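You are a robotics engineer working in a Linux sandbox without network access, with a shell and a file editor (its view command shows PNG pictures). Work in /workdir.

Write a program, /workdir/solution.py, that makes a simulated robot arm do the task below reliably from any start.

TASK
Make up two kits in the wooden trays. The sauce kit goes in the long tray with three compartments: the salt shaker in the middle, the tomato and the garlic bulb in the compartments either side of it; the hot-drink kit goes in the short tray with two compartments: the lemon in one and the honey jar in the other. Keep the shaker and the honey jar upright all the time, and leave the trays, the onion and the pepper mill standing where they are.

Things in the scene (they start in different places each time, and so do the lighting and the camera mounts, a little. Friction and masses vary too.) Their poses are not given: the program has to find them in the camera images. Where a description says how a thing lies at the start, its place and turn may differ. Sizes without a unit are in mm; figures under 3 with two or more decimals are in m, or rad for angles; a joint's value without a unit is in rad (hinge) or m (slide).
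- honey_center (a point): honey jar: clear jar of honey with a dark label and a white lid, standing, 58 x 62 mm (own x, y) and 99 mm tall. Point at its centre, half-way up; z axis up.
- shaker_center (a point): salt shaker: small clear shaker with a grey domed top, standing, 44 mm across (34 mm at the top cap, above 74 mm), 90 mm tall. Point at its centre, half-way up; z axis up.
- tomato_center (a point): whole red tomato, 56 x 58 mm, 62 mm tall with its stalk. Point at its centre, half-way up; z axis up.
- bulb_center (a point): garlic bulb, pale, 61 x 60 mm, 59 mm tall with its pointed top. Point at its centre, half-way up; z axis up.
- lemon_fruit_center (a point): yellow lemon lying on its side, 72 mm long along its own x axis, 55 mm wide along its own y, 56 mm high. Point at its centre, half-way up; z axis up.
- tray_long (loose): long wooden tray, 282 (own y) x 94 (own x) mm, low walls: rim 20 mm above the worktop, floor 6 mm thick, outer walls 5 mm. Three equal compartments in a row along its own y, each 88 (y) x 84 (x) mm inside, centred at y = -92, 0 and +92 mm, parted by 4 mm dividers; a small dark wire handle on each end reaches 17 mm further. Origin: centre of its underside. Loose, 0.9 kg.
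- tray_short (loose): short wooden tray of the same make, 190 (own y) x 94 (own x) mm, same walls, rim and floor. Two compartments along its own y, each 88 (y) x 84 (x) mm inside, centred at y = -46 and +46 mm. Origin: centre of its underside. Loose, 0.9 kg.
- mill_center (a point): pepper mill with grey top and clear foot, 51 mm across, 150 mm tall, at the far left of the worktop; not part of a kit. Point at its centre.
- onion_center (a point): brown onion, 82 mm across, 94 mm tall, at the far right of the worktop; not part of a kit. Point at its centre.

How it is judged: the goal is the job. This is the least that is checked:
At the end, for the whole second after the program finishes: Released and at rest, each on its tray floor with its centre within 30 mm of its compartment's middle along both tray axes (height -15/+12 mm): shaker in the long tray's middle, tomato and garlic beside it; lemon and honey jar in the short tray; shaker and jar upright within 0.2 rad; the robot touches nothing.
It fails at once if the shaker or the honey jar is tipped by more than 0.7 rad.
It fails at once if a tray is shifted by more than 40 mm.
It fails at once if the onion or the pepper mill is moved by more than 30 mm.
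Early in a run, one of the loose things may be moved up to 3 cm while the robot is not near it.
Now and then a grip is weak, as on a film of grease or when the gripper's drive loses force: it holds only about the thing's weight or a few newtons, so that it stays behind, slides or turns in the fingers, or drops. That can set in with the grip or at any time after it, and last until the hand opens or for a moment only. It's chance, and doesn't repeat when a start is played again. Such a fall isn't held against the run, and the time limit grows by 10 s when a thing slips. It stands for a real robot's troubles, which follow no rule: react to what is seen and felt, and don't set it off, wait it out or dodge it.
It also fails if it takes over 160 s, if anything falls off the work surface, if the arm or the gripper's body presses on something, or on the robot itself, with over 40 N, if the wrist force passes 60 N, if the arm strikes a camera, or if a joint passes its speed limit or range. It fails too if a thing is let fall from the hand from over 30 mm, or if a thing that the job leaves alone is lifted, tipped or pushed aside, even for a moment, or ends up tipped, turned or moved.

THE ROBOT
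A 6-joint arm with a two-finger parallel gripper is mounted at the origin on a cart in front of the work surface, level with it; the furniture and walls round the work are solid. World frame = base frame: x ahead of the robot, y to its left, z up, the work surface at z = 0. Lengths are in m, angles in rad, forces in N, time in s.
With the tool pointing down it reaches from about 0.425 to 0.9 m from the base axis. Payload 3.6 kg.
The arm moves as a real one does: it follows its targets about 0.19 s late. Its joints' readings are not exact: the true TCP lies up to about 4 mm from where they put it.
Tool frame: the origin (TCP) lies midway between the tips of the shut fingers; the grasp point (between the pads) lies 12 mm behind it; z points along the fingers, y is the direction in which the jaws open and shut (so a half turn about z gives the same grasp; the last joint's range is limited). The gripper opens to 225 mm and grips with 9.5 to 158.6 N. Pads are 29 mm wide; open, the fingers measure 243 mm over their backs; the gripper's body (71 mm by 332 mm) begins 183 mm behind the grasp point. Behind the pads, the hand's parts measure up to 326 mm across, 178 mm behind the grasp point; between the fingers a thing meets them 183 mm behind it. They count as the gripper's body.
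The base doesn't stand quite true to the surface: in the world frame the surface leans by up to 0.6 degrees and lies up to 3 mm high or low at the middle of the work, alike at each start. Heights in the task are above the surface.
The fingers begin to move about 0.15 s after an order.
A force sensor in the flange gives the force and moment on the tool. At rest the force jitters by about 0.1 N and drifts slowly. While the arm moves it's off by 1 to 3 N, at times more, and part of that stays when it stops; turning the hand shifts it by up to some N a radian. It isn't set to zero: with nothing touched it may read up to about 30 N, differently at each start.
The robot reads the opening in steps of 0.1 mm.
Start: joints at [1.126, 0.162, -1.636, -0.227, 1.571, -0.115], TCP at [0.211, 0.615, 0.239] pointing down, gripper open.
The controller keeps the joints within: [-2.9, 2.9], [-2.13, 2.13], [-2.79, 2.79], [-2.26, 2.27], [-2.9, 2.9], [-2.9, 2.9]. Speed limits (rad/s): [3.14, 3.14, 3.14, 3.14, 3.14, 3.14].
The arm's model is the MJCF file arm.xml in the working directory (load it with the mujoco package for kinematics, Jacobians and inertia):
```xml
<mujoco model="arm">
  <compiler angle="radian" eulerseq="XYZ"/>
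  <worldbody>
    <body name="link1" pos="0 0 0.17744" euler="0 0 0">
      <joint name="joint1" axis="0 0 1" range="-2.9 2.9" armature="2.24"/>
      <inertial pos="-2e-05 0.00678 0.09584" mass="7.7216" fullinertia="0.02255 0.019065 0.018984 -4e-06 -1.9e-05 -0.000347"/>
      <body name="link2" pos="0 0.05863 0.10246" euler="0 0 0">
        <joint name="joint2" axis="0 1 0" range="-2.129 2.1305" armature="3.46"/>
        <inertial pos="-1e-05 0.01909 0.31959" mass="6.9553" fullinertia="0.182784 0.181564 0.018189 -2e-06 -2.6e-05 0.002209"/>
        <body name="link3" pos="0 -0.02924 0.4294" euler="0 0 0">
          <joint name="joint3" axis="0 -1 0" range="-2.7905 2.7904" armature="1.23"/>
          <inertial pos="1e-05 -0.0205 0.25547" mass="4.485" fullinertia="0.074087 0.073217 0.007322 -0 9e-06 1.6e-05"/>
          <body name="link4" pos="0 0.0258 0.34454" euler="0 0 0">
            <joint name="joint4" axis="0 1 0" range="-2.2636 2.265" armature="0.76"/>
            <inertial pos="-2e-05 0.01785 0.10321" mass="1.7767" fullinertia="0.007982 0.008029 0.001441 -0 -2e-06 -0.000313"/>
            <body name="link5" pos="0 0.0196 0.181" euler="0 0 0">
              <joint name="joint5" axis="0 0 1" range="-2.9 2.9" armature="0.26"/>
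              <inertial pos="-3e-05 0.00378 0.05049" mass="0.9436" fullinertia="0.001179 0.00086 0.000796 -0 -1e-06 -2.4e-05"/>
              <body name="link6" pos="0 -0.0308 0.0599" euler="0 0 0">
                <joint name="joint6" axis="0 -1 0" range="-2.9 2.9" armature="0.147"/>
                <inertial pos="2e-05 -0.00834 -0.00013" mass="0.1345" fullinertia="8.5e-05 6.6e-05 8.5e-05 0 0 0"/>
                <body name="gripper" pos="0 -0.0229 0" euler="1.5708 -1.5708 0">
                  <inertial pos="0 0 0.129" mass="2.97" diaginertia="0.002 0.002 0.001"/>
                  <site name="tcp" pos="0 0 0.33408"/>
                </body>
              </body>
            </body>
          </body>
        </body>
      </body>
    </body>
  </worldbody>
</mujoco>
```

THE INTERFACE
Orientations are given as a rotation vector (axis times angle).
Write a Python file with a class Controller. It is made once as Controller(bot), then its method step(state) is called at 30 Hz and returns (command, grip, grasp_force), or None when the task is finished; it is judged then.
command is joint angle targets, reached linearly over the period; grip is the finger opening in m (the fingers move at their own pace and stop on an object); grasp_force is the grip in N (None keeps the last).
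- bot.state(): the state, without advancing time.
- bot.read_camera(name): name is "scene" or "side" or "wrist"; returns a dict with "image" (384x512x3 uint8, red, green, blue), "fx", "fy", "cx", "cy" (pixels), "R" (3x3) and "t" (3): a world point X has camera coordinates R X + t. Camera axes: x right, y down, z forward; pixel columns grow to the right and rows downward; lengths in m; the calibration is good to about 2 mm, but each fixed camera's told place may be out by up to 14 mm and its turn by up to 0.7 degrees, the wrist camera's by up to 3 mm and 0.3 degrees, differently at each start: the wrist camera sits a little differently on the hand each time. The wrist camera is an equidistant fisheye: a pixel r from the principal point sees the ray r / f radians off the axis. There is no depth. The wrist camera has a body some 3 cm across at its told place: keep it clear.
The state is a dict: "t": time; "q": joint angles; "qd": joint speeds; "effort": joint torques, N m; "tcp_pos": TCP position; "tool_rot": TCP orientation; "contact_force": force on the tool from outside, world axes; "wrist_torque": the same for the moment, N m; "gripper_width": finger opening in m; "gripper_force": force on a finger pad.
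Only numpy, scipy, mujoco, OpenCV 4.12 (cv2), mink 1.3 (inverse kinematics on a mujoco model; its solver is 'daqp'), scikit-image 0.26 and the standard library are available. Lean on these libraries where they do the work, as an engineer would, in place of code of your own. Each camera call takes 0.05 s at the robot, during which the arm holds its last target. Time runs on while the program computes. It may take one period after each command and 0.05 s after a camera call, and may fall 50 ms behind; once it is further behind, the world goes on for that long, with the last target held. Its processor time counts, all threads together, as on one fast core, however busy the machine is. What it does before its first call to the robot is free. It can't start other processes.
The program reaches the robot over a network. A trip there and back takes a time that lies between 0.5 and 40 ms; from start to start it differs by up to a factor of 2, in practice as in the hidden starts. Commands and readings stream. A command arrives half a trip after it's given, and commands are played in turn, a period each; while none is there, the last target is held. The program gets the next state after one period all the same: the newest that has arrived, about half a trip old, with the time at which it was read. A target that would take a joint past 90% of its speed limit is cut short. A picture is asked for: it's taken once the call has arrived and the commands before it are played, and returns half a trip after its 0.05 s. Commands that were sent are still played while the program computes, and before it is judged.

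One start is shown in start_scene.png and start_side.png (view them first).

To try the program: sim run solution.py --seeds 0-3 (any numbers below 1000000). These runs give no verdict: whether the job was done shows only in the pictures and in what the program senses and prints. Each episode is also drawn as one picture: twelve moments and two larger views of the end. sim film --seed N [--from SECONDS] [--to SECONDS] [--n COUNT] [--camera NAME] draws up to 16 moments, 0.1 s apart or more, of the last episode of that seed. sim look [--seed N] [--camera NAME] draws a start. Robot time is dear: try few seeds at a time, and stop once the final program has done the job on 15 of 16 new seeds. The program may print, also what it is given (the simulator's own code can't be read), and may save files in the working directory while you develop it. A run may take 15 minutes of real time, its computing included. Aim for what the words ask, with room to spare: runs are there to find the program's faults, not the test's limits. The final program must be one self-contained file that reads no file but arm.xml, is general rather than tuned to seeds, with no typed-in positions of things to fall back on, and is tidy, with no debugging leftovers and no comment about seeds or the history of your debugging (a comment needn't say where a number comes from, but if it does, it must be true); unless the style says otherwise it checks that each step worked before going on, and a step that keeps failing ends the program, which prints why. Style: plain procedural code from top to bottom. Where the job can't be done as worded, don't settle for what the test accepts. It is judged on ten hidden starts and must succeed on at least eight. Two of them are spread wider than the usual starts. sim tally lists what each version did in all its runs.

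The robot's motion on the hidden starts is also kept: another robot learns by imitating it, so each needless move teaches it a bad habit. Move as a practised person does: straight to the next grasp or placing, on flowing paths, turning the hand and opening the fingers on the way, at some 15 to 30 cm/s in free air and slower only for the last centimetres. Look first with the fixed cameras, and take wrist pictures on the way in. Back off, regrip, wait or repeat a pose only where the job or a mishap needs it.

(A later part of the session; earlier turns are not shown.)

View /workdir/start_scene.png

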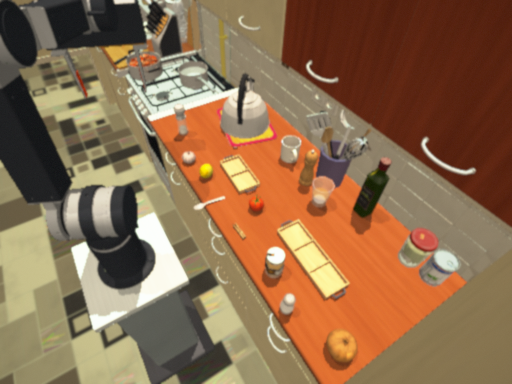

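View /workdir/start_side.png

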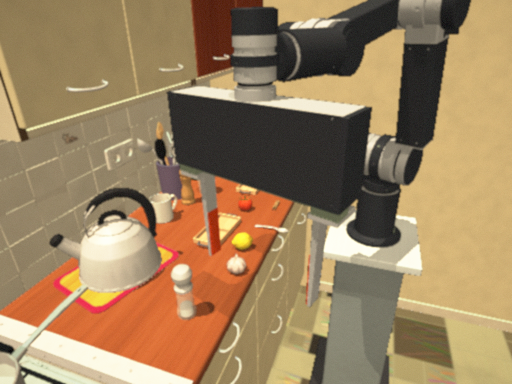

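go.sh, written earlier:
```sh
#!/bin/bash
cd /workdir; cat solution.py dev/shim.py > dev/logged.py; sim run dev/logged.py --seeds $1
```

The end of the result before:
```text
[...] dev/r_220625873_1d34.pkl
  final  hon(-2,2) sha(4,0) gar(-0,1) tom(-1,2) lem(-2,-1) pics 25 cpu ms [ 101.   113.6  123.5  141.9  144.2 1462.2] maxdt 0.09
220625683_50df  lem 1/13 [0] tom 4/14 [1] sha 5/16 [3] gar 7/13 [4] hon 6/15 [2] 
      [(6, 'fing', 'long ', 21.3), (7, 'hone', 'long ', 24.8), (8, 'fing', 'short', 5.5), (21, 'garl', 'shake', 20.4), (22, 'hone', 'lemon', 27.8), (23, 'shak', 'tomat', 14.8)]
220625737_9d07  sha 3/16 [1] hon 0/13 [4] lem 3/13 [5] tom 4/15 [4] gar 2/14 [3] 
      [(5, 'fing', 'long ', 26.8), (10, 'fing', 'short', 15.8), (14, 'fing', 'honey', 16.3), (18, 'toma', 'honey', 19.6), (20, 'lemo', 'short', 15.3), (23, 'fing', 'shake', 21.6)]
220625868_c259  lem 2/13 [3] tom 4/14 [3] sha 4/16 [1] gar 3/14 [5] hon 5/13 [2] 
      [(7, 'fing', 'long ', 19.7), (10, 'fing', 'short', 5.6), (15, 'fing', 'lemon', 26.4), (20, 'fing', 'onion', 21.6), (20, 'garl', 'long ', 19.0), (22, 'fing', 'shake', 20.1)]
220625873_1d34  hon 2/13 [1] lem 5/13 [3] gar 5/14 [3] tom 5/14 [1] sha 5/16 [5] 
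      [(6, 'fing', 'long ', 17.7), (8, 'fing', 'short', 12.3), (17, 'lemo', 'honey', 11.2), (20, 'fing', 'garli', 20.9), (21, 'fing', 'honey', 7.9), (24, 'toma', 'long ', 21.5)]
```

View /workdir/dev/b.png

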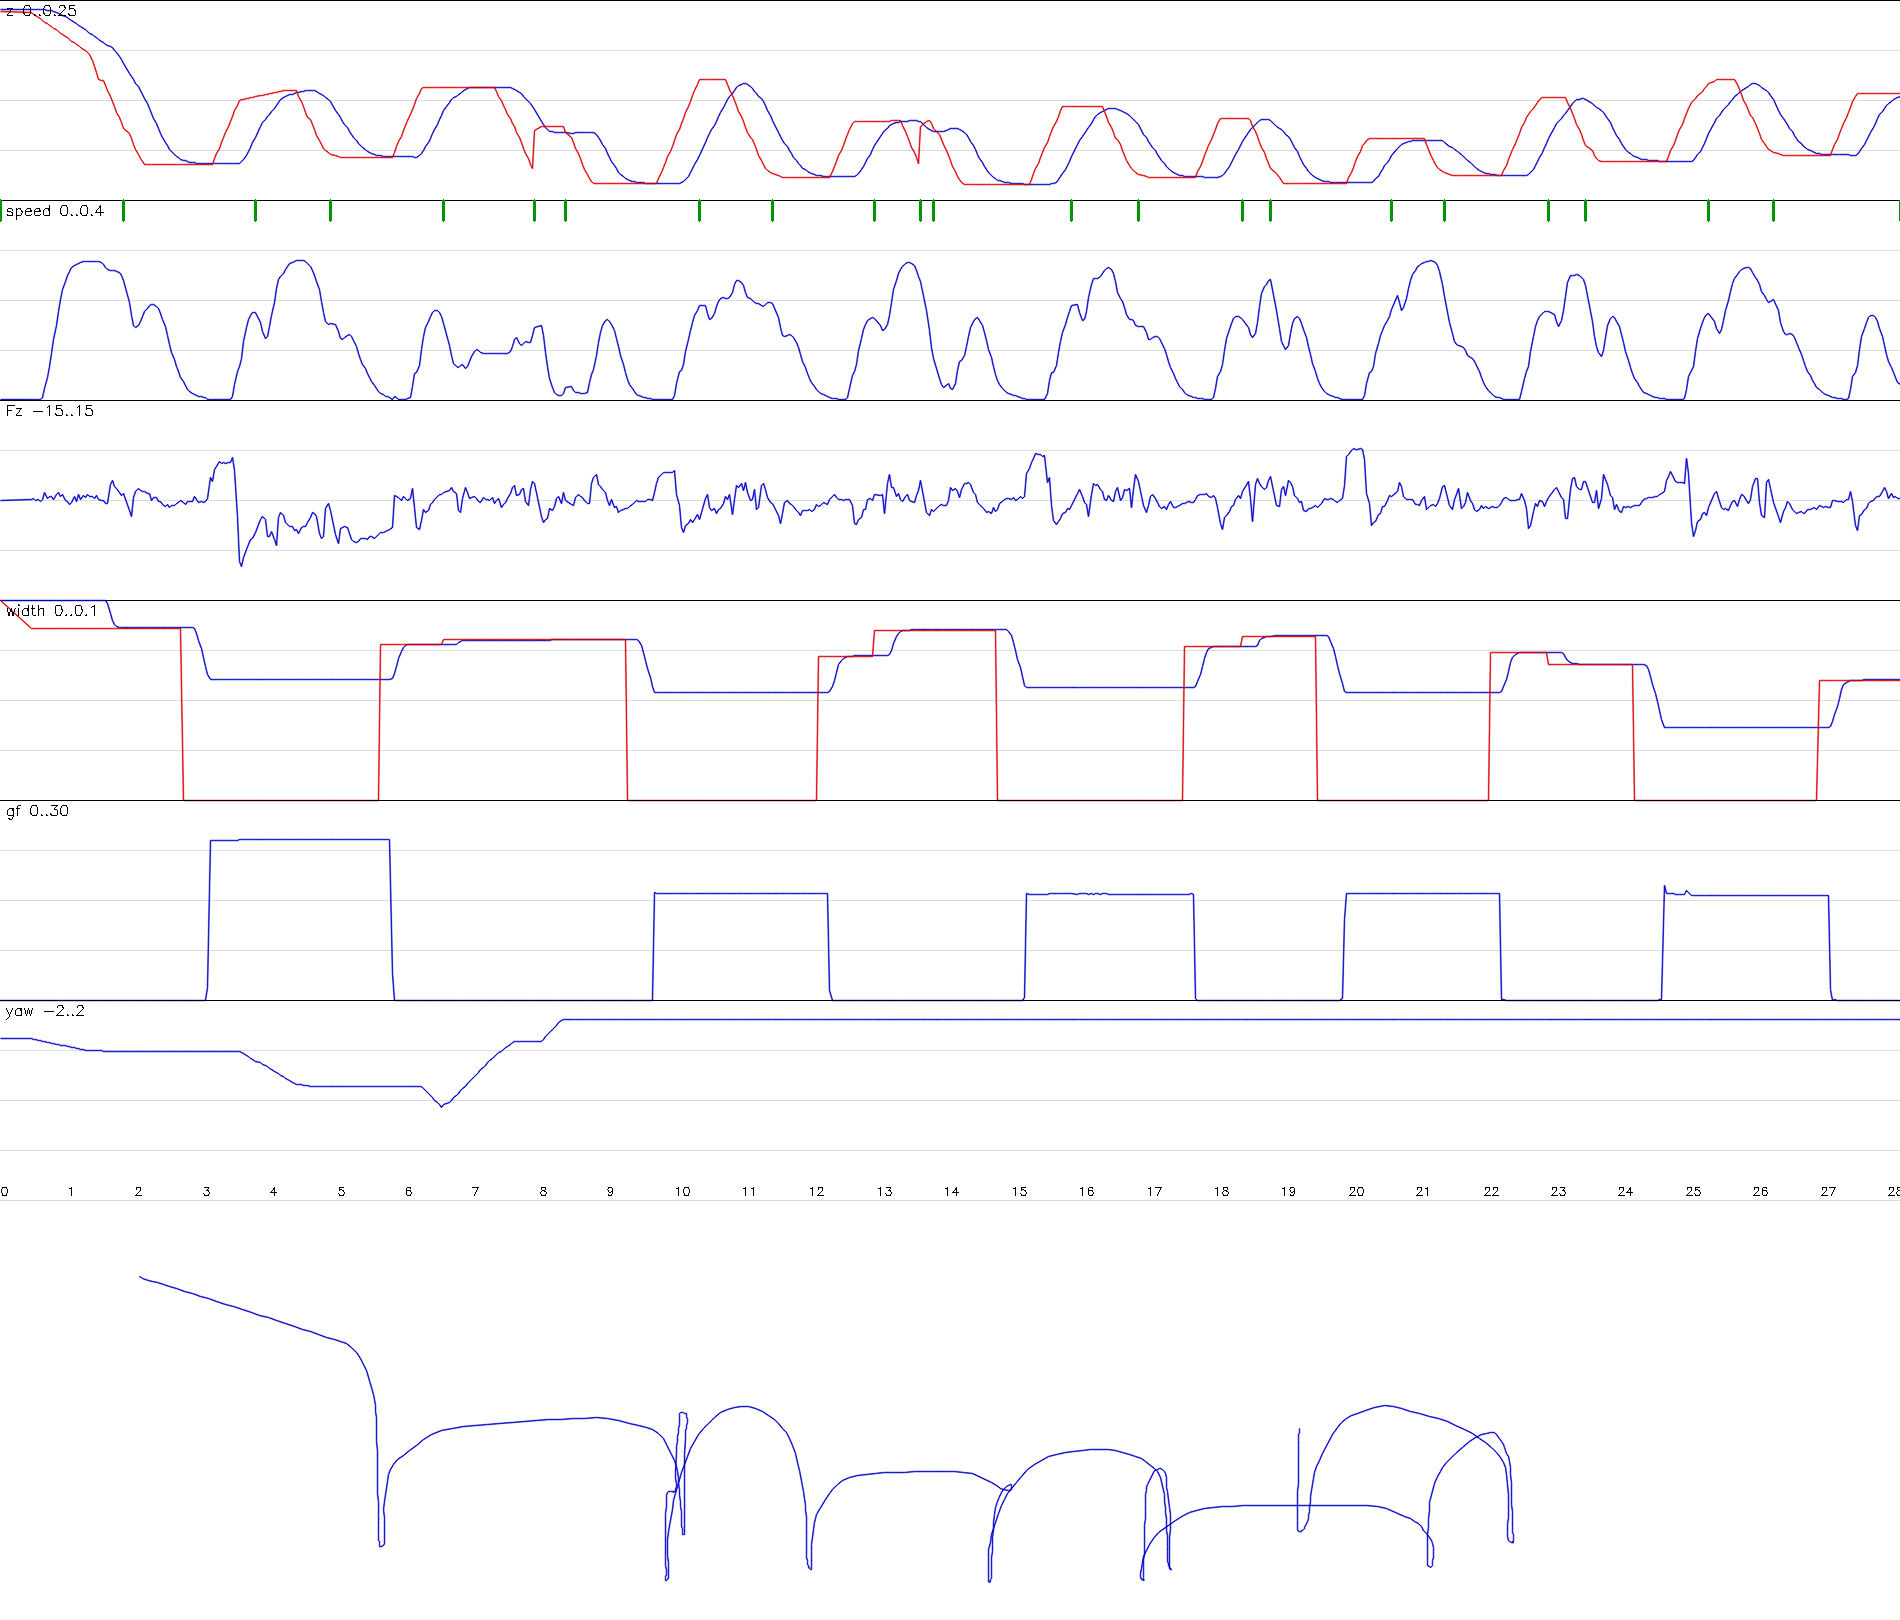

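```bash
cd /workdir && cat -n solution.py | sed -n 1,560p
```

```bash
cd /workdir && cat -n solution.py | sed -n 561,1100p
```

```bash
cd /workdir && sim tally; cat dev/go.sh; cat dev/an.py; ls dev | head -80
```

```text
     1	"""Make up the sauce kit and the hot-drink kit in the two wooden trays.
     2	
     3	The fixed cameras find everything, and wrist pictures taken on the move refine it. A thing is
     4	located by matching the outline of its known shape to a map of its colour. A lead point takes
     5	the taut path over whatever is in the way, and the hand follows it through a smoothing filter.
     6	
     7	Poses are (x, y, z, yaw). A thing's z is that of its underside; the hand's is that of the TCP.
     8	Functions that move the arm are generators which yield one command per period.
     9	"""
    10	import itertools
    11	from collections import deque
    12	from types import SimpleNamespace
    13	
    14	import cv2
    15	import mink
    16	import mujoco
    17	import numpy as np
    18	from scipy.spatial.transform import Rotation
    19	
    20	cv2.setNumThreads(1)
    21	
    22	
    23	class GiveUp(Exception):
    24	    """A step keeps failing."""
    25	
    26	
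    27	# ---------------------------------------------------------------- shapes
    28	
    29	def turned(*profile, stretch=1.0):
    30	    """Surface points of a round shape from (height, radius) pairs in mm, stretched along x."""
    31	    angles = np.linspace(0, 2 * np.pi, 24, endpoint=False)
    32	    return np.array([(stretch * r * np.cos(a), r * np.sin(a), z)
    33	                     for z, r in profile for a in angles]) / 1000
    34	
    35	
    36	def ball(radius, height, stretch=1.0):
    37	    """Surface points of an ellipsoid resting on z = 0, sizes in mm."""
    38	    angles = np.linspace(0.3, np.pi - 0.3, 9)
    39	    return turned(*zip(height / 2 * (1 - np.cos(angles)), radius * np.sin(angles)), stretch=stretch)
    40	
    41	
    42	def box(xs, ys, zs):
    43	    return np.array(list(itertools.product(xs, ys, zs)), float)
    44	
    45	
    46	def grid(half_x, half_y, step):
    47	    xs, ys = (step * np.arange(-round(half / step), round(half / step) + 1) for half in (half_x, half_y))
    48	    return box(xs, ys, (0,))
    49	
    50	
    51	def spin(yaw):
    52	    return Rotation.from_rotvec([0, 0, yaw]).as_matrix()
    53	
    54	
    55	def placed(points, pose):
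    56	    return points @ spin(pose[3]).T + pose[:3]
    57	
    58	
    59	def apart(a, b):
    60	    """Horizontal distance between two poses."""
    61	    return np.hypot(a[0] - b[0], a[1] - b[1])
    62	
    63	
    64	def ramp(value, zero, one):
    65	    return np.clip((value - zero) * (1 / (one - zero)), 0, 1)
    66	
    67	
    68	# ---------------------------------------------------------------- the things
    69	
    70	RIM = 0.020
    71	TRAY_FLOOR = 0.006
    72	TRAY_HALF = {"long tray": (0.047, 0.141), "short tray": (0.047, 0.095)}
    73	
    74	# Each thing's parts as (points, colour, weight): the trays, then the rest from tall to low.
    75	PARTS = {
    76	    **{name: [(box((-x, x), (-y, y), (0, RIM)), "wood", 1.0)] for name, (x, y) in TRAY_HALF.items()},
    77	    "pepper mill": [(turned((92, 22), (130, 24), (145, 20), (150, 10)), "pale", 0.6),
    78	                    (turned((2, 22), (30, 20)), "pale", 0.4)],
    79	    "honey jar": [(turned((87, 27), (99, 27)), "pale", 0.5),
    80	                  (turned((2, 26), (10, 29), (78, 30), (99, 27)), "filled", 0.5)],
    81	    "onion": [(ball(41, 76), "tan", 1.0)],
    82	    "shaker": [(turned((2, 19), (10, 21), (35, 21), (78, 17), (86, 14), (90, 7)), "pale", 1.0)],
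    83	    "garlic": [(ball(29, 48), "pale", 0.5), (ball(29, 48), "filled", 0.5)],
    84	    "tomato": [(ball(28.5, 52), "red", 1.0)],
    85	    "lemon": [(ball(27.5, 56, stretch=1.24), "yellow", 1.0)],
    86	}
    87	HAS_YAW = ("lemon", "long tray", "short tray")
    88	WIDTH = {"pepper mill": 0.051, "honey jar": 0.062, "onion": 0.082, "shaker": 0.044,
    89	         "garlic": 0.061, "tomato": 0.058, "lemon": 0.056}
    90	LEMON_LENGTH = 0.072
    91	HEIGHT = {"pepper mill": 0.150, "honey jar": 0.099, "onion": 0.094, "shaker": 0.090,
    92	          "garlic": 0.059, "tomato": 0.062, "lemon": 0.056, "long tray": RIM, "short tray": RIM}
    93	
    94	# Height of the fingertips above a kit item's underside; they stay above the rim when it is placed.
    95	GRASP_HEIGHT = {"honey jar": 0.045, "shaker": 0.045, "garlic": 0.018, "tomato": 0.019, "lemon": 0.020}
    96	GRIP_FORCE = {"honey jar": 24.0, "shaker": 16.0, "garlic": 16.0, "tomato": 16.0, "lemon": 16.0}
    97	KIT = tuple(GRASP_HEIGHT)
    98	UPRIGHT = ("honey jar", "shaker")
    99	
   100	# ---------------------------------------------------------------- the robot and the room
   101	
   102	MODEL = mujoco.MjModel.from_xml_path("arm.xml")
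   103	PERIOD = 1 / 30
   104	FINGER_HALF_WIDTH = 0.0145
   105	FINGER_THICKNESS = 0.009
   106	BODY = box((-0.036, 0.036), (-0.166, 0.166), (-0.315, -0.190))      # in the tool frame
   107	CAMERA_OFFSET = (0.096, 0.020)      # of the wrist camera, along the tool's x and y
   108	CAMERA_RADIUS = 0.015
   109	WRIST_HEIGHT = 0.42         # of the top of the wrist above the TCP
   110	WRIST_IMAGE_ROWS = 280      # below this row the wrist camera sees the hand
   111	
   112	FRONT_EDGE_X = 0.325
   113	SIDE_WALL_Y = -0.637
   114	STOVE_Y = 0.70
   115	WORK_X = (0.345, 0.665)     # the strip of worktop that is searched
   116	WRIST_MAX_X = 0.535         # keeps the wrist clear of the wall cabinets and their handles
   117	CABINET_X = 0.59            # whatever reaches beyond this has to fit under the wall cabinets,
   118	UNDER_CABINET = 0.150       # which the hand does with its TCP up to this height
   119	# Tall scenery along the back of the worktop that the gripper's body keeps out of: (x from, y from, y to).
   120	SCENERY = ((0.64, 0.34, STOVE_Y), (0.76, SIDE_WALL_Y, STOVE_Y))
   121	
   122	TRAVEL_SPEED = 0.28
   123	VERTICAL_SPEED = 0.20
   124	TURN_SPEED = 1.4
   125	HEADROOM = 0.035            # over things on the way; it includes what smoothing cuts off corners
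   126	LEAST_HEADROOM = 0.020
   127	RELEASE_GAP = 0.0015
   128	BUMP_FORCE = 7.0
   129	SHUT = 0.006                # an opening this small holds nothing
   130	SMOOTHING = np.convolve(np.ones(8) / 8, np.ones(7) / 7)
   131	MAX_TRIES = 5
   132	TRY_SECONDS = 35
   133	
   134	
   135	def surface(y):
   136	    """Height of the worktop as the robot reads it, measured by touch."""
   137	    return 0.0016 - 0.0042 * y
   138	
   139	
   140	# ---------------------------------------------------------------- pictures
   141	
   142	def project(view, points):
   143	    """Pixel columns and rows of world points."""
   144	    x, y, z = (points.reshape(-1, 3).astype(np.float32) @ view.R.T + view.t).T
   145	    if view.name == "wrist":
   146	        off_axis = np.sqrt(x * x + y * y) + 1e-9
   147	        scale = np.arctan2(off_axis, z) / off_axis
   148	    else:
   149	        scale = 1 / np.maximum(z, 0.05)
   150	    shape = points.shape[:-1]
   151	    return (view.fx * x * scale + view.cx).reshape(shape), (view.fy * y * scale + view.cy).reshape(shape)
   152	
   153	
   154	def pixels(view, points):
   155	    """Flat image indices of world points; those out of the picture land on its border."""
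   156	    u, v = project(view, points)
   157	    rows, columns = view.visible.shape
   158	    return (np.clip(v + 0.5, 0, rows - 1).astype(np.int32) * columns
   159	            + np.clip(u + 0.5, 0, columns - 1).astype(np.int32))
   160	
   161	
   162	def sample(view, layer, points):
   163	    """A colour map's values at world points, and whether each point is in plain sight."""
   164	    index = pixels(view, points)
   165	    return layer.take(index), view.visible.take(index) > 0
   166	
   167	
   168	def silhouette(view, points):
   169	    return cv2.convexHull(np.stack(project(view, points), -1).round().astype(np.int32))
   170	
   171	
   172	def hide(view, points, margin=1):
   173	    """Mark the pixels behind a convex solid as telling nothing."""
   174	    hull = silhouette(view, points)
   175	    cv2.fillConvexPoly(view.visible, hull, 0)
   176	    cv2.polylines(view.visible, [hull], True, 0, 2 * margin)
   177	
   178	
   179	def hide_robot(view, state):
   180	    half = state["gripper_width"] / 2
   181	    across = (-FINGER_HALF_WIDTH, FINGER_HALF_WIDTH)
   182	    for side in (-1, 1):
   183	        finger = np.vstack([box(across, (side * half, side * (half + 0.007)), (0,)),
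   184	                            box(across, (side * half, side * (half + 0.015)), (-0.19,))])
   185	        hide(view, finger @ view.tool.T + view.tcp, 4)
   186	    if view.name != "wrist":
   187	        hide(view, BODY @ view.tool.T + view.tcp, 6)
   188	        data = mujoco.MjData(MODEL)
   189	        data.qpos[:] = state["q"]
   190	        mujoco.mj_kinematics(MODEL, data)
   191	        girth = box(*[(-0.055, 0.055)] * 3)
   192	        for start, end in itertools.pairwise(data.xpos):
   193	            hide(view, np.vstack([start + girth, end + girth]))
   194	
   195	
   196	def worktop_mask(view):
   197	    """The pixels whose rays meet the worktop."""
   198	    corners = np.array([(FRONT_EDGE_X, SIDE_WALL_Y, 0), (0.9, SIDE_WALL_Y, 0),
   199	                        (0.9, STOVE_Y, 0), (FRONT_EDGE_X, STOVE_Y, 0)])
   200	    border = np.linspace(corners, np.roll(corners, -1, 0), 20, axis=1).reshape(-1, 3)
   201	    polygon = np.stack(project(view, border), -1).round().astype(np.int32)
   202	    return cv2.fillPoly(np.zeros_like(view.visible), [polygon], 1)
   203	
   204	
   205	def colour_maps(view, image):
   206	    """Memberships (0 to 1) of each material, from ratios of channels, which shadows leave alone."""
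   207	    red, green, blue = cv2.split(image.astype(np.float32) + 4)
   208	    green, blue = green / red, blue / green
   209	    spots, seen = sample(view, green, grid(0.15, 0.6, 0.03) + (0.5, 0, 0))
   210	    worktop = spots[seen & (spots > 0.38) & (spots < 0.68)]
   211	    green -= np.median(worktop) if len(worktop) > 10 else 0.53
   212	    filled, pale, yellow = ramp(green, 0.08, 0.17), ramp(blue, 0.69, 0.77), ramp(blue, 0.50, 0.42)
   213	    # Closing fills in the tomato's stalk.
   214	    redder = cv2.morphologyEx(ramp(green, -0.045, -0.095), cv2.MORPH_CLOSE, np.ones((7, 7), np.uint8))
   215	    return {"bare": ramp(green, 0.08, 0.04) * (1 - redder),
   216	            "filled": filled * (1 - yellow),
   217	            "pale": filled * pale,
   218	            "wood": filled * (1 - pale - yellow),
   219	            "yellow": ramp(green, 0.14, 0.24) * yellow,
   220	            "tan": ramp(green, 0.05, 0.10) * ramp(green, 0.34, 0.26) * ramp(blue, 0.66, 0.58),
   221	            "red": redder}
   222	
   223	
   224	def take_picture(arm, name):
   225	    """A camera's calibration and colour maps, with the robot masked out."""
   226	    camera = arm.bot.read_camera(name)
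   227	    view = SimpleNamespace(name=name, R=np.float32(camera["R"]), t=np.float32(camera["t"]),
   228	                           **{key: float(camera[key]) for key in ("fx", "fy", "cx", "cy")})
   229	    view.eye = -view.R.T @ view.t
   230	    view.tool, view.tcp = Rotation.from_rotvec(arm.state["tool_rot"]).as_matrix(), arm.state["tcp_pos"]
   231	    image = camera["image"]
   232	    if name == "wrist":
   233	        # The mount, noted while the arm is still, gives the hand's pose at the instant of a picture.
   234	        arm.mount = arm.mount or (view.R @ view.tool, view.R @ (view.tcp - view.eye))
   235	        view.tool, view.tcp = view.R.T @ arm.mount[0], view.eye + view.R.T @ arm.mount[1]
   236	        image = image[:WRIST_IMAGE_ROWS]
   237	    view.band = 0.004 if name == "wrist" else 0.005
   238	    view.visible = np.zeros(image.shape[:2], np.uint8)
   239	    view.visible[1:-1, 1:-1] = 1
   240	    hide_robot(view, arm.state)
   241	    view.on_worktop = worktop_mask(view)
   242	    view.colour = colour_maps(view, image)
   243	    return view
   244	
   245	
   246	# ---------------------------------------------------------------- finding things in a picture
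   247	
   248	FOUND = 0.45        # least outline match that counts as a sighting
   249	SURE = 0.65
   250	
   251	
   252	def outline(view, points, count):
   253	    """Evenly spaced points on a convex solid's silhouette, and their outward normals."""
   254	    rays = points - view.eye
   255	    ahead = rays.mean(0) / np.linalg.norm(rays.mean(0))
   256	    right = np.cross(ahead, view.R[1])
   257	    right /= np.linalg.norm(right)
   258	    flat = np.stack([rays @ right, rays @ np.cross(ahead, right)], -1) / (rays @ ahead)[:, None]
   259	    corners = cv2.convexHull(np.float32(flat * 1000), returnPoints=False).ravel()
   260	    corners = np.append(corners, corners[0])
   261	    along = np.append(0, np.cumsum(np.linalg.norm(np.diff(flat[corners], axis=0), axis=1)))
   262	    even = np.linspace(0, along[-1], count, endpoint=False)
   263	    edge = np.stack([np.interp(even, along, axis) for axis in points[corners].T], -1)
   264	    normals = np.cross(np.roll(edge, -1, 0) - np.roll(edge, 1, 0), edge - view.eye)
   265	    normals *= np.sign(np.sum(normals * (edge - points.mean(0))))
   266	    return edge, normals / np.linalg.norm(normals, axis=1, keepdims=True)
   267	
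   268	
   269	def match(view, name, pose, shifts=np.zeros((1, 3))):
   270	    """How well the outline fits (1 at best) for each shift of the pose.
   271	
   272	    Its colour should lie just inside the outline and not outside, with no bare worktop inside.
   273	    Stretches that are hidden, or stand against a like colour beyond the worktop, count for little.
   274	    """
   275	    score = np.zeros(len(shifts))
   276	    for points, colour, weight in PARTS[name]:
   277	        edge, normals = outline(view, placed(points, pose), 64 if name in TRAY_HALF else 32)
   278	        probes = np.stack([edge - view.band * normals, edge + view.band * normals])
   279	        index = pixels(view, probes + shifts[:, None, None])
   280	        value, seen = view.colour[colour].take(index), view.visible.take(index).all(1)
   281	        seen &= (value[:, 1] < 0.5) | (view.on_worktop.take(index[:, 1]) > 0)
   282	        contrast = value[:, 0] - value[:, 1] - 0.7 * view.colour["bare"].take(index[:, 0])
   283	        score += weight * (contrast * seen).mean(1) / (0.35 + 0.65 * seen.mean(1))
   284	    return score
   285	
   286	
   287	def refine(view, name, pose):
   288	    """Least-squares fit of the outline to the colour edges near it. Returns (score, pose)."""
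   289	    pose = pose.copy()
   290	    steps = np.linspace(-1.7, 1.7, 17) * view.band
   291	    for _ in range(3):
   292	        rows, gaps = [], []
   293	        for points, colour, _ in PARTS[name]:
   294	            edge, normals = outline(view, placed(points, pose), 128 if name in TRAY_HALF else 64)
   295	            value, seen = sample(view, view.colour[colour], edge[:, None] + steps[:, None] * normals[:, None])
   296	            clean = seen.all(1) & (value[:, :3].mean(1) > 0.6) & (value[:, -3:].mean(1) < 0.3)
   297	            turning = np.cross(edge - pose[:3], normals)[:, 2] * (name in HAS_YAW)
   298	            rows.append(np.column_stack([normals[:, :2], turning, np.ones(len(edge))])[clean])
   299	            gaps.append((value.sum(1)[clean] - len(steps) / 2) * (steps[1] - steps[0]))
   300	        rows, gaps = np.vstack(rows), np.concatenate(gaps)
   301	        weighted = rows.T / (1 + (gaps / 0.003) ** 2)
   302	        dx, dy, turn, _ = np.linalg.solve(weighted @ rows + np.diag([0.5, 0.5, 1e-4, 3]), weighted @ gaps)
   303	        pose += (dx, dy, 0, turn)
   304	        if np.hypot(dx, dy) < 0.0007 and abs(turn) < 0.02:
   305	            break
   306	    return match(view, name, pose)[0], pose
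   307	
   308	
   309	def best_fit(view, name, centres, shifts, yaws, pull=0.0):
   310	    """The best (score, pose) among shifts and yaws about the centres; pull favours small shifts."""
   311	    points, colour, _ = PARTS[name][0]
   312	    inner = 0.25 * points.mean(0) + 0.75 * points[np.linspace(0, len(points) - 1, 8).astype(int)]
   313	    top, found = 0.0, None
   314	    for centre, yaw in itertools.product(centres, yaws):
   315	        pose = np.append(centre, yaw)
   316	        value, seen = sample(view, view.colour[colour], placed(inner, pose) + shifts[:, None])
   317	        likely = shifts[(value * seen).sum(1) > np.maximum(0.55 * seen.sum(1), 1)]
   318	        if len(likely):
   319	            score = match(view, name, pose, likely) - pull * np.linalg.norm(likely, axis=1)
   320	            if score.max() > top:
   321	                top, found = score.max(), np.append(centre + likely[score.argmax()], yaw)
   322	    return (0.0, None) if found is None else refine(view, name, found)
   323	
   324	
   325	def search(view, name):
   326	    """Look for a thing anywhere on the working strip; the mill only at its far left."""
   327	    ys = (0.52, 0.6) if name == "pepper mill" else np.arange(-0.52, 0.61, 0.16)
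   328	    centres = [(np.mean(WORK_X), y, surface(y)) for y in ys]
   329	    yaws = np.linspace(0, np.pi, {"lemon": 4, "long tray": 30, "short tray": 20}.get(name, 1), endpoint=False)
   330	    shifts = grid(np.ptp(WORK_X) / 2, 0.08, 0.01 if name in TRAY_HALF else 0.005)
   331	    return best_fit(view, name, centres, shifts, yaws)
   332	
   333	
   334	def track(view, name, pose):
   335	    """Look for a thing where it was last seen, and within 5 cm if it isn't there."""
   336	    here = refine(view, name, pose)
   337	    if here[0] > (0.9 if name == "lemon" else 0.75):
   338	        return here
   339	    turns = (0, 0.06, -0.06) if name in TRAY_HALF else (0, 0.8, 1.6, -0.8) if name == "lemon" else (0,)
   340	    shifts = grid(0.05, 0.05, 0.005)
   341	    shifts = shifts[np.linalg.norm(shifts, axis=1) <= 0.05]
   342	    near = best_fit(view, name, [pose[:3]], shifts, pose[3] + np.array(turns), pull=1.5)
   343	    return near if near[0] > here[0] + 0.05 else here
   344	
   345	
   346	def account_for(view, name, pose):
   347	    """Take a located thing out of the picture, so that nothing else is matched to it."""
   348	    solid = placed(np.vstack([points for points, _, _ in PARTS[name]]), pose)
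   349	    if name in TRAY_HALF:
   350	        inside = cv2.fillConvexPoly(np.zeros_like(view.visible), silhouette(view, solid), 1)
   351	        wood = cv2.dilate(inside, None, iterations=3) * view.colour["wood"]
   352	        view.colour["filled"] -= wood
   353	        view.colour["wood"] -= wood
   354	    else:
   355	        hide(view, solid)
   356	
   357	
   358	def find_things(view, names):
   359	    """Search a picture for the named things; look-alikes go to whichever fits best."""
   360	    found = {}
   361	    for group in (["long tray"], ["short tray"], WIDTH):
   362	        fits = {name: search(view, name) for name in group if name in names}
   363	        while fits:
   364	            name = max(fits, key=lambda other: fits[other][0])
   365	            score, pose = fits.pop(name)
   366	            if score < FOUND:
   367	                break
   368	            found[name] = score, pose
   369	            account_for(view, name, pose)
   370	            for other, (before, there) in fits.items():
   371	                if before >= FOUND and apart(there, pose) < 0.25:
   372	                    now = match(view, other, there)[0]
   373	                    fits[other] = search(view, other) if now < before - 0.1 else (now, there)
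   374	    return found
   375	
   376	
   377	# ---------------------------------------------------------------- keeping track of the things
   378	
   379	def gap_to(name, pose, spots):
   380	    """Horizontal distance from spots (..., 2) to a thing's footprint, a tray's handles included."""
   381	    local = np.abs((spots - pose[:2]) @ spin(pose[3])[:2, :2])
   382	    if name in TRAY_HALF:
   383	        half = TRAY_HALF[name]
   384	        return np.minimum(*[np.linalg.norm(np.maximum(local - size, 0), axis=-1)
   385	                            for size in (half, (0.032, half[1] + 0.017))])
   386	    if name == "lemon":
   387	        local = np.maximum(local - ((LEMON_LENGTH - WIDTH[name]) / 2, 0), 0)
   388	    return np.linalg.norm(local, axis=-1) - WIDTH[name] / 2
   389	
   390	
   391	def note(arm, name, pose):
   392	    """Record a thing's pose, resting on the worktop or on a tray's floor."""
   393	    in_tray = name in KIT and any(gap_to(tray, arm.things[tray], pose[:2]) == 0
   394	                                  for tray in TRAY_HALF if tray in arm.things)
   395	    arm.things[name] = np.array([pose[0], pose[1], surface(pose[1]) + TRAY_FLOOR * in_tray, pose[3]])
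   396	
   397	
   398	def survey(arm):
   399	    """Find the things not yet located, with the fixed cameras."""
   400	    sightings = []
   401	    for camera in ("scene", "side"):
   402	        view = take_picture(arm, camera)
   403	        for name in PARTS:
   404	            if name in arm.things:
   405	                score, pose = track(view, name, arm.things[name])
   406	                account_for(view, name, pose if score > FOUND else arm.things[name])
   407	        wanted = [name for name in (PARTS if camera == "scene" else WIDTH) if name not in arm.things]
   408	        # The side camera sees the worktop at a shallow angle, so it counts for less.
   409	        sightings += [(score - 0.15 * (camera == "side"), name, pose)
   410	                      for name, (score, pose) in find_things(view, wanted).items()]
   411	    for score, name, pose in sorted(sightings, key=lambda sighting: -sighting[0]):
   412	        taken = name in WIDTH and any(apart(pose, arm.things[other]) < 0.035
   413	                                      for other in WIDTH if other in arm.things)
   414	        if score > FOUND and name not in arm.things and not taken:
   415	            note(arm, name, pose)
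   416	            if name in KIT and score < 0.75:
   417	                arm.doubtful.add(name)
   418	
   419	
   420	def load_pose(arm, view):
   421	    yaw = np.arctan2(view.tool[1, 0], view.tool[0, 0])
   422	    return np.append(view.tcp + view.tool[:, 2] * arm.hang, yaw)
   423	
   424	
   425	def check_load(arm, view):
   426	    """See how far below the fingertips the held thing hangs, as it may have slid."""
   427	    slides = np.arange(0, max(HEIGHT[arm.held] - arm.hang, 0.001), 0.003)
   428	    score = match(view, arm.held, load_pose(arm, view), slides[:, None] * view.tool[:, 2])
   429	    if score.max() > max(FOUND, score[0] + 0.2):
   430	        arm.hang += slides[score > score.max() - 0.05].mean()
   431	    account_for(view, arm.held, load_pose(arm, view))
   432	
   433	
   434	def follow(arm, view, name):
   435	    """Update a thing from a wrist picture. Returns its match: 0 if it is gone, None if not in view."""
   436	    before = arm.things[name]
   437	    in_sight = sample(view, view.visible, placed(PARTS[name][0][0], before))[1].mean()
   438	    if in_sight < 0.1:
   439	        return None
   440	    score, pose = track(view, name, before)
   441	    if score > FOUND and (score > SURE or name not in arm.confirmed or apart(pose, before) < 0.006):
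   442	        note(arm, name, pose)
   443	        return score
   444	    if score > FOUND:       # it may have moved, but the view is poor
   445	        arm.confirmed.discard(name)
   446	        return None
   447	    return 0.0 if in_sight > 0.9 else None
   448	
   449	
   450	def look(arm):
   451	    """Take a wrist picture and update everything in it. Returns the match of each thing seen."""
   452	    view = take_picture(arm, "wrist")
   453	    scores, unmasked = {}, view.visible.copy()
   454	    for name in WIDTH:
   455	        if name in arm.things or name == arm.held:
   456	            account_for(view, name, load_pose(arm, view) if name == arm.held else arm.things[name])
   457	    for name in TRAY_HALF:
   458	        scores[name] = follow(arm, view, name)
   459	        account_for(view, name, arm.things[name])
   460	    view.visible = unmasked
   461	    if arm.held:
   462	        check_load(arm, view)
   463	
   464	    wanted = []
   465	    for name in [name for name in PARTS if name in WIDTH and name != arm.held]:
   466	        known = name in arm.things and name not in arm.doubtful
   467	        scores[name] = follow(arm, view, name) if known else None
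   468	        if known and (scores[name] != 0 or name not in KIT):
   469	            account_for(view, name, arm.things[name])
   470	        else:
   471	            wanted.append(name)
   472	    for name, (score, pose) in find_things(view, wanted).items():
   473	        if score > SURE or name in arm.things and apart(pose, arm.things[name]) < 0.04:
   474	            note(arm, name, pose)
   475	            scores[name] = score
   476	    seen = {name: score for name, score in scores.items() if score}
   477	    arm.confirmed |= set(seen)
   478	    arm.doubtful -= set(seen)
   479	    arm.looked_at = arm.state["t"]
   480	    return seen
   481	
   482	
   483	# ---------------------------------------------------------------- choosing what to do
   484	
   485	def slot_pose(arm, slot):
   486	    tray, offset = slot
   487	    pose = arm.things[tray]
   488	    x, y, _ = placed(np.array([0, offset, 0]), pose)
   489	    return np.array([x, y, surface(y) + TRAY_FLOOR, pose[3]])
   490	
   491	
   492	def in_slot(arm, name, slot):
   493	    middle = slot_pose(arm, slot)
   494	    offset = (arm.things[name][:3] - middle[:3]) @ spin(middle[3])
   495	    return np.abs(offset[:2]).max() < min(0.024, 0.048 - WIDTH[name] / 2)
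   496	
   497	
   498	def finger_spots(centres, yaws, opening):
   499	    """Points (..., 6, 2) along the backs of both fingers."""
   500	    half = opening / 2 + FINGER_THICKNESS
   501	    x, y, _ = box((-FINGER_HALF_WIDTH, 0, FINGER_HALF_WIDTH), (-half, half), (0,)).T
   502	    cos, sin = np.cos(yaws)[..., None], np.sin(yaws)[..., None]
   503	    return np.stack([cos * x - sin * y, sin * x + cos * y], -1) + centres[..., None, :2]
   504	
   505	
   506	def finger_room(arm, name, centre, yaws, others):
   507	    """Free space behind fingers that are shut on a thing at the centre, for each yaw."""
   508	    spots = finger_spots(centre, yaws, WIDTH[name])
   509	    gaps = [gap_to(other, arm.things[other], spots).min(-1)
   510	            for other in others if other != name and other in arm.things]
   511	    return np.min(gaps + [np.full(np.shape(yaws), 0.05)], axis=0)
   512	
   513	
   514	def body_reach(yaws):
   515	    """How far the gripper's body sticks out from the TCP along the world's x and y."""
   516	    cos, sin = np.abs(np.cos(yaws)), np.abs(np.sin(yaws))
   517	    half_x, half_y = BODY[-1, :2]
   518	    return half_x * cos + half_y * sin, half_x * sin + half_y * cos
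   519	
   520	
   521	def body_cost(x, y, yaws):
   522	    """Penalty for bringing the gripper's body close to the side wall, the scenery or the cabinets."""
   523	    reach_x, reach_y = body_reach(yaws)
   524	    depth = SIDE_WALL_Y - (y - reach_y)
   525	    for from_x, from_y, to_y in SCENERY:
   526	        depth = np.maximum(depth, np.minimum(x + reach_x - from_x,
   527	                                             np.minimum(y + reach_y - from_y, to_y - y + reach_y)))
   528	    # A leaning hand is best held with its jaws along the cabinets, so that both fingertips are level.
   529	    uneven = lean(x) * np.abs(np.sin(yaws))
   530	    return (np.maximum(depth + 0.025, 0) / 0.008) ** 2 + 100 * (depth > -0.01) + 15 * uneven
   531	
   532	
   533	def turn_cost(start, start_yaws, end, end_yaws):
   534	    """Cost of going from one place and yaw to another: the turn, and the body's sweep on the way."""
   535	    turn = end_yaws - start_yaws
   536	    sweep = [body_cost(*(start[:2] + share * (end[:2] - start[:2])), start_yaws + share * turn)
   537	             for share in (0.15, 0.4, 0.6, 0.85, 1.0)]
   538	    beyond_range = np.abs(end_yaws - np.arctan2(end[1], end[0])) > 2.4
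   539	    return np.abs(turn) + np.max(sweep, axis=0) + 1000 * beyond_range
   540	
   541	
   542	def cramp_cost(room):
   543	    return (np.maximum(0.024 - room, 0) / 0.007) ** 2
   544	
   545	
   546	def above_rim(x, y):
   547	    """The least height of the TCP at which both fingertips clear a tray's rim."""
   548	    return surface(y) + RIM + 0.004 + 0.04 * lean(x)
   549	
   550	
   551	def yaw_choices(arm):
   552	    return arm.lead[3] + np.radians(np.arange(-180, 181, 5))
   553	
   554	
   555	def plan_grasp(arm, name, slot):
   556	    """The hand's pose and opening for picking a thing up, and how awkward that grasp is."""
   557	    thing, target, yaws = arm.things[name], slot_pose(arm, slot), yaw_choices(arm)
   558	    room = finger_room(arm, name, thing, yaws, WIDTH)
   559	    rim_room = finger_room(arm, name, thing, yaws, TRAY_HALF)
   560	    awkward = cramp_cost(room)
```

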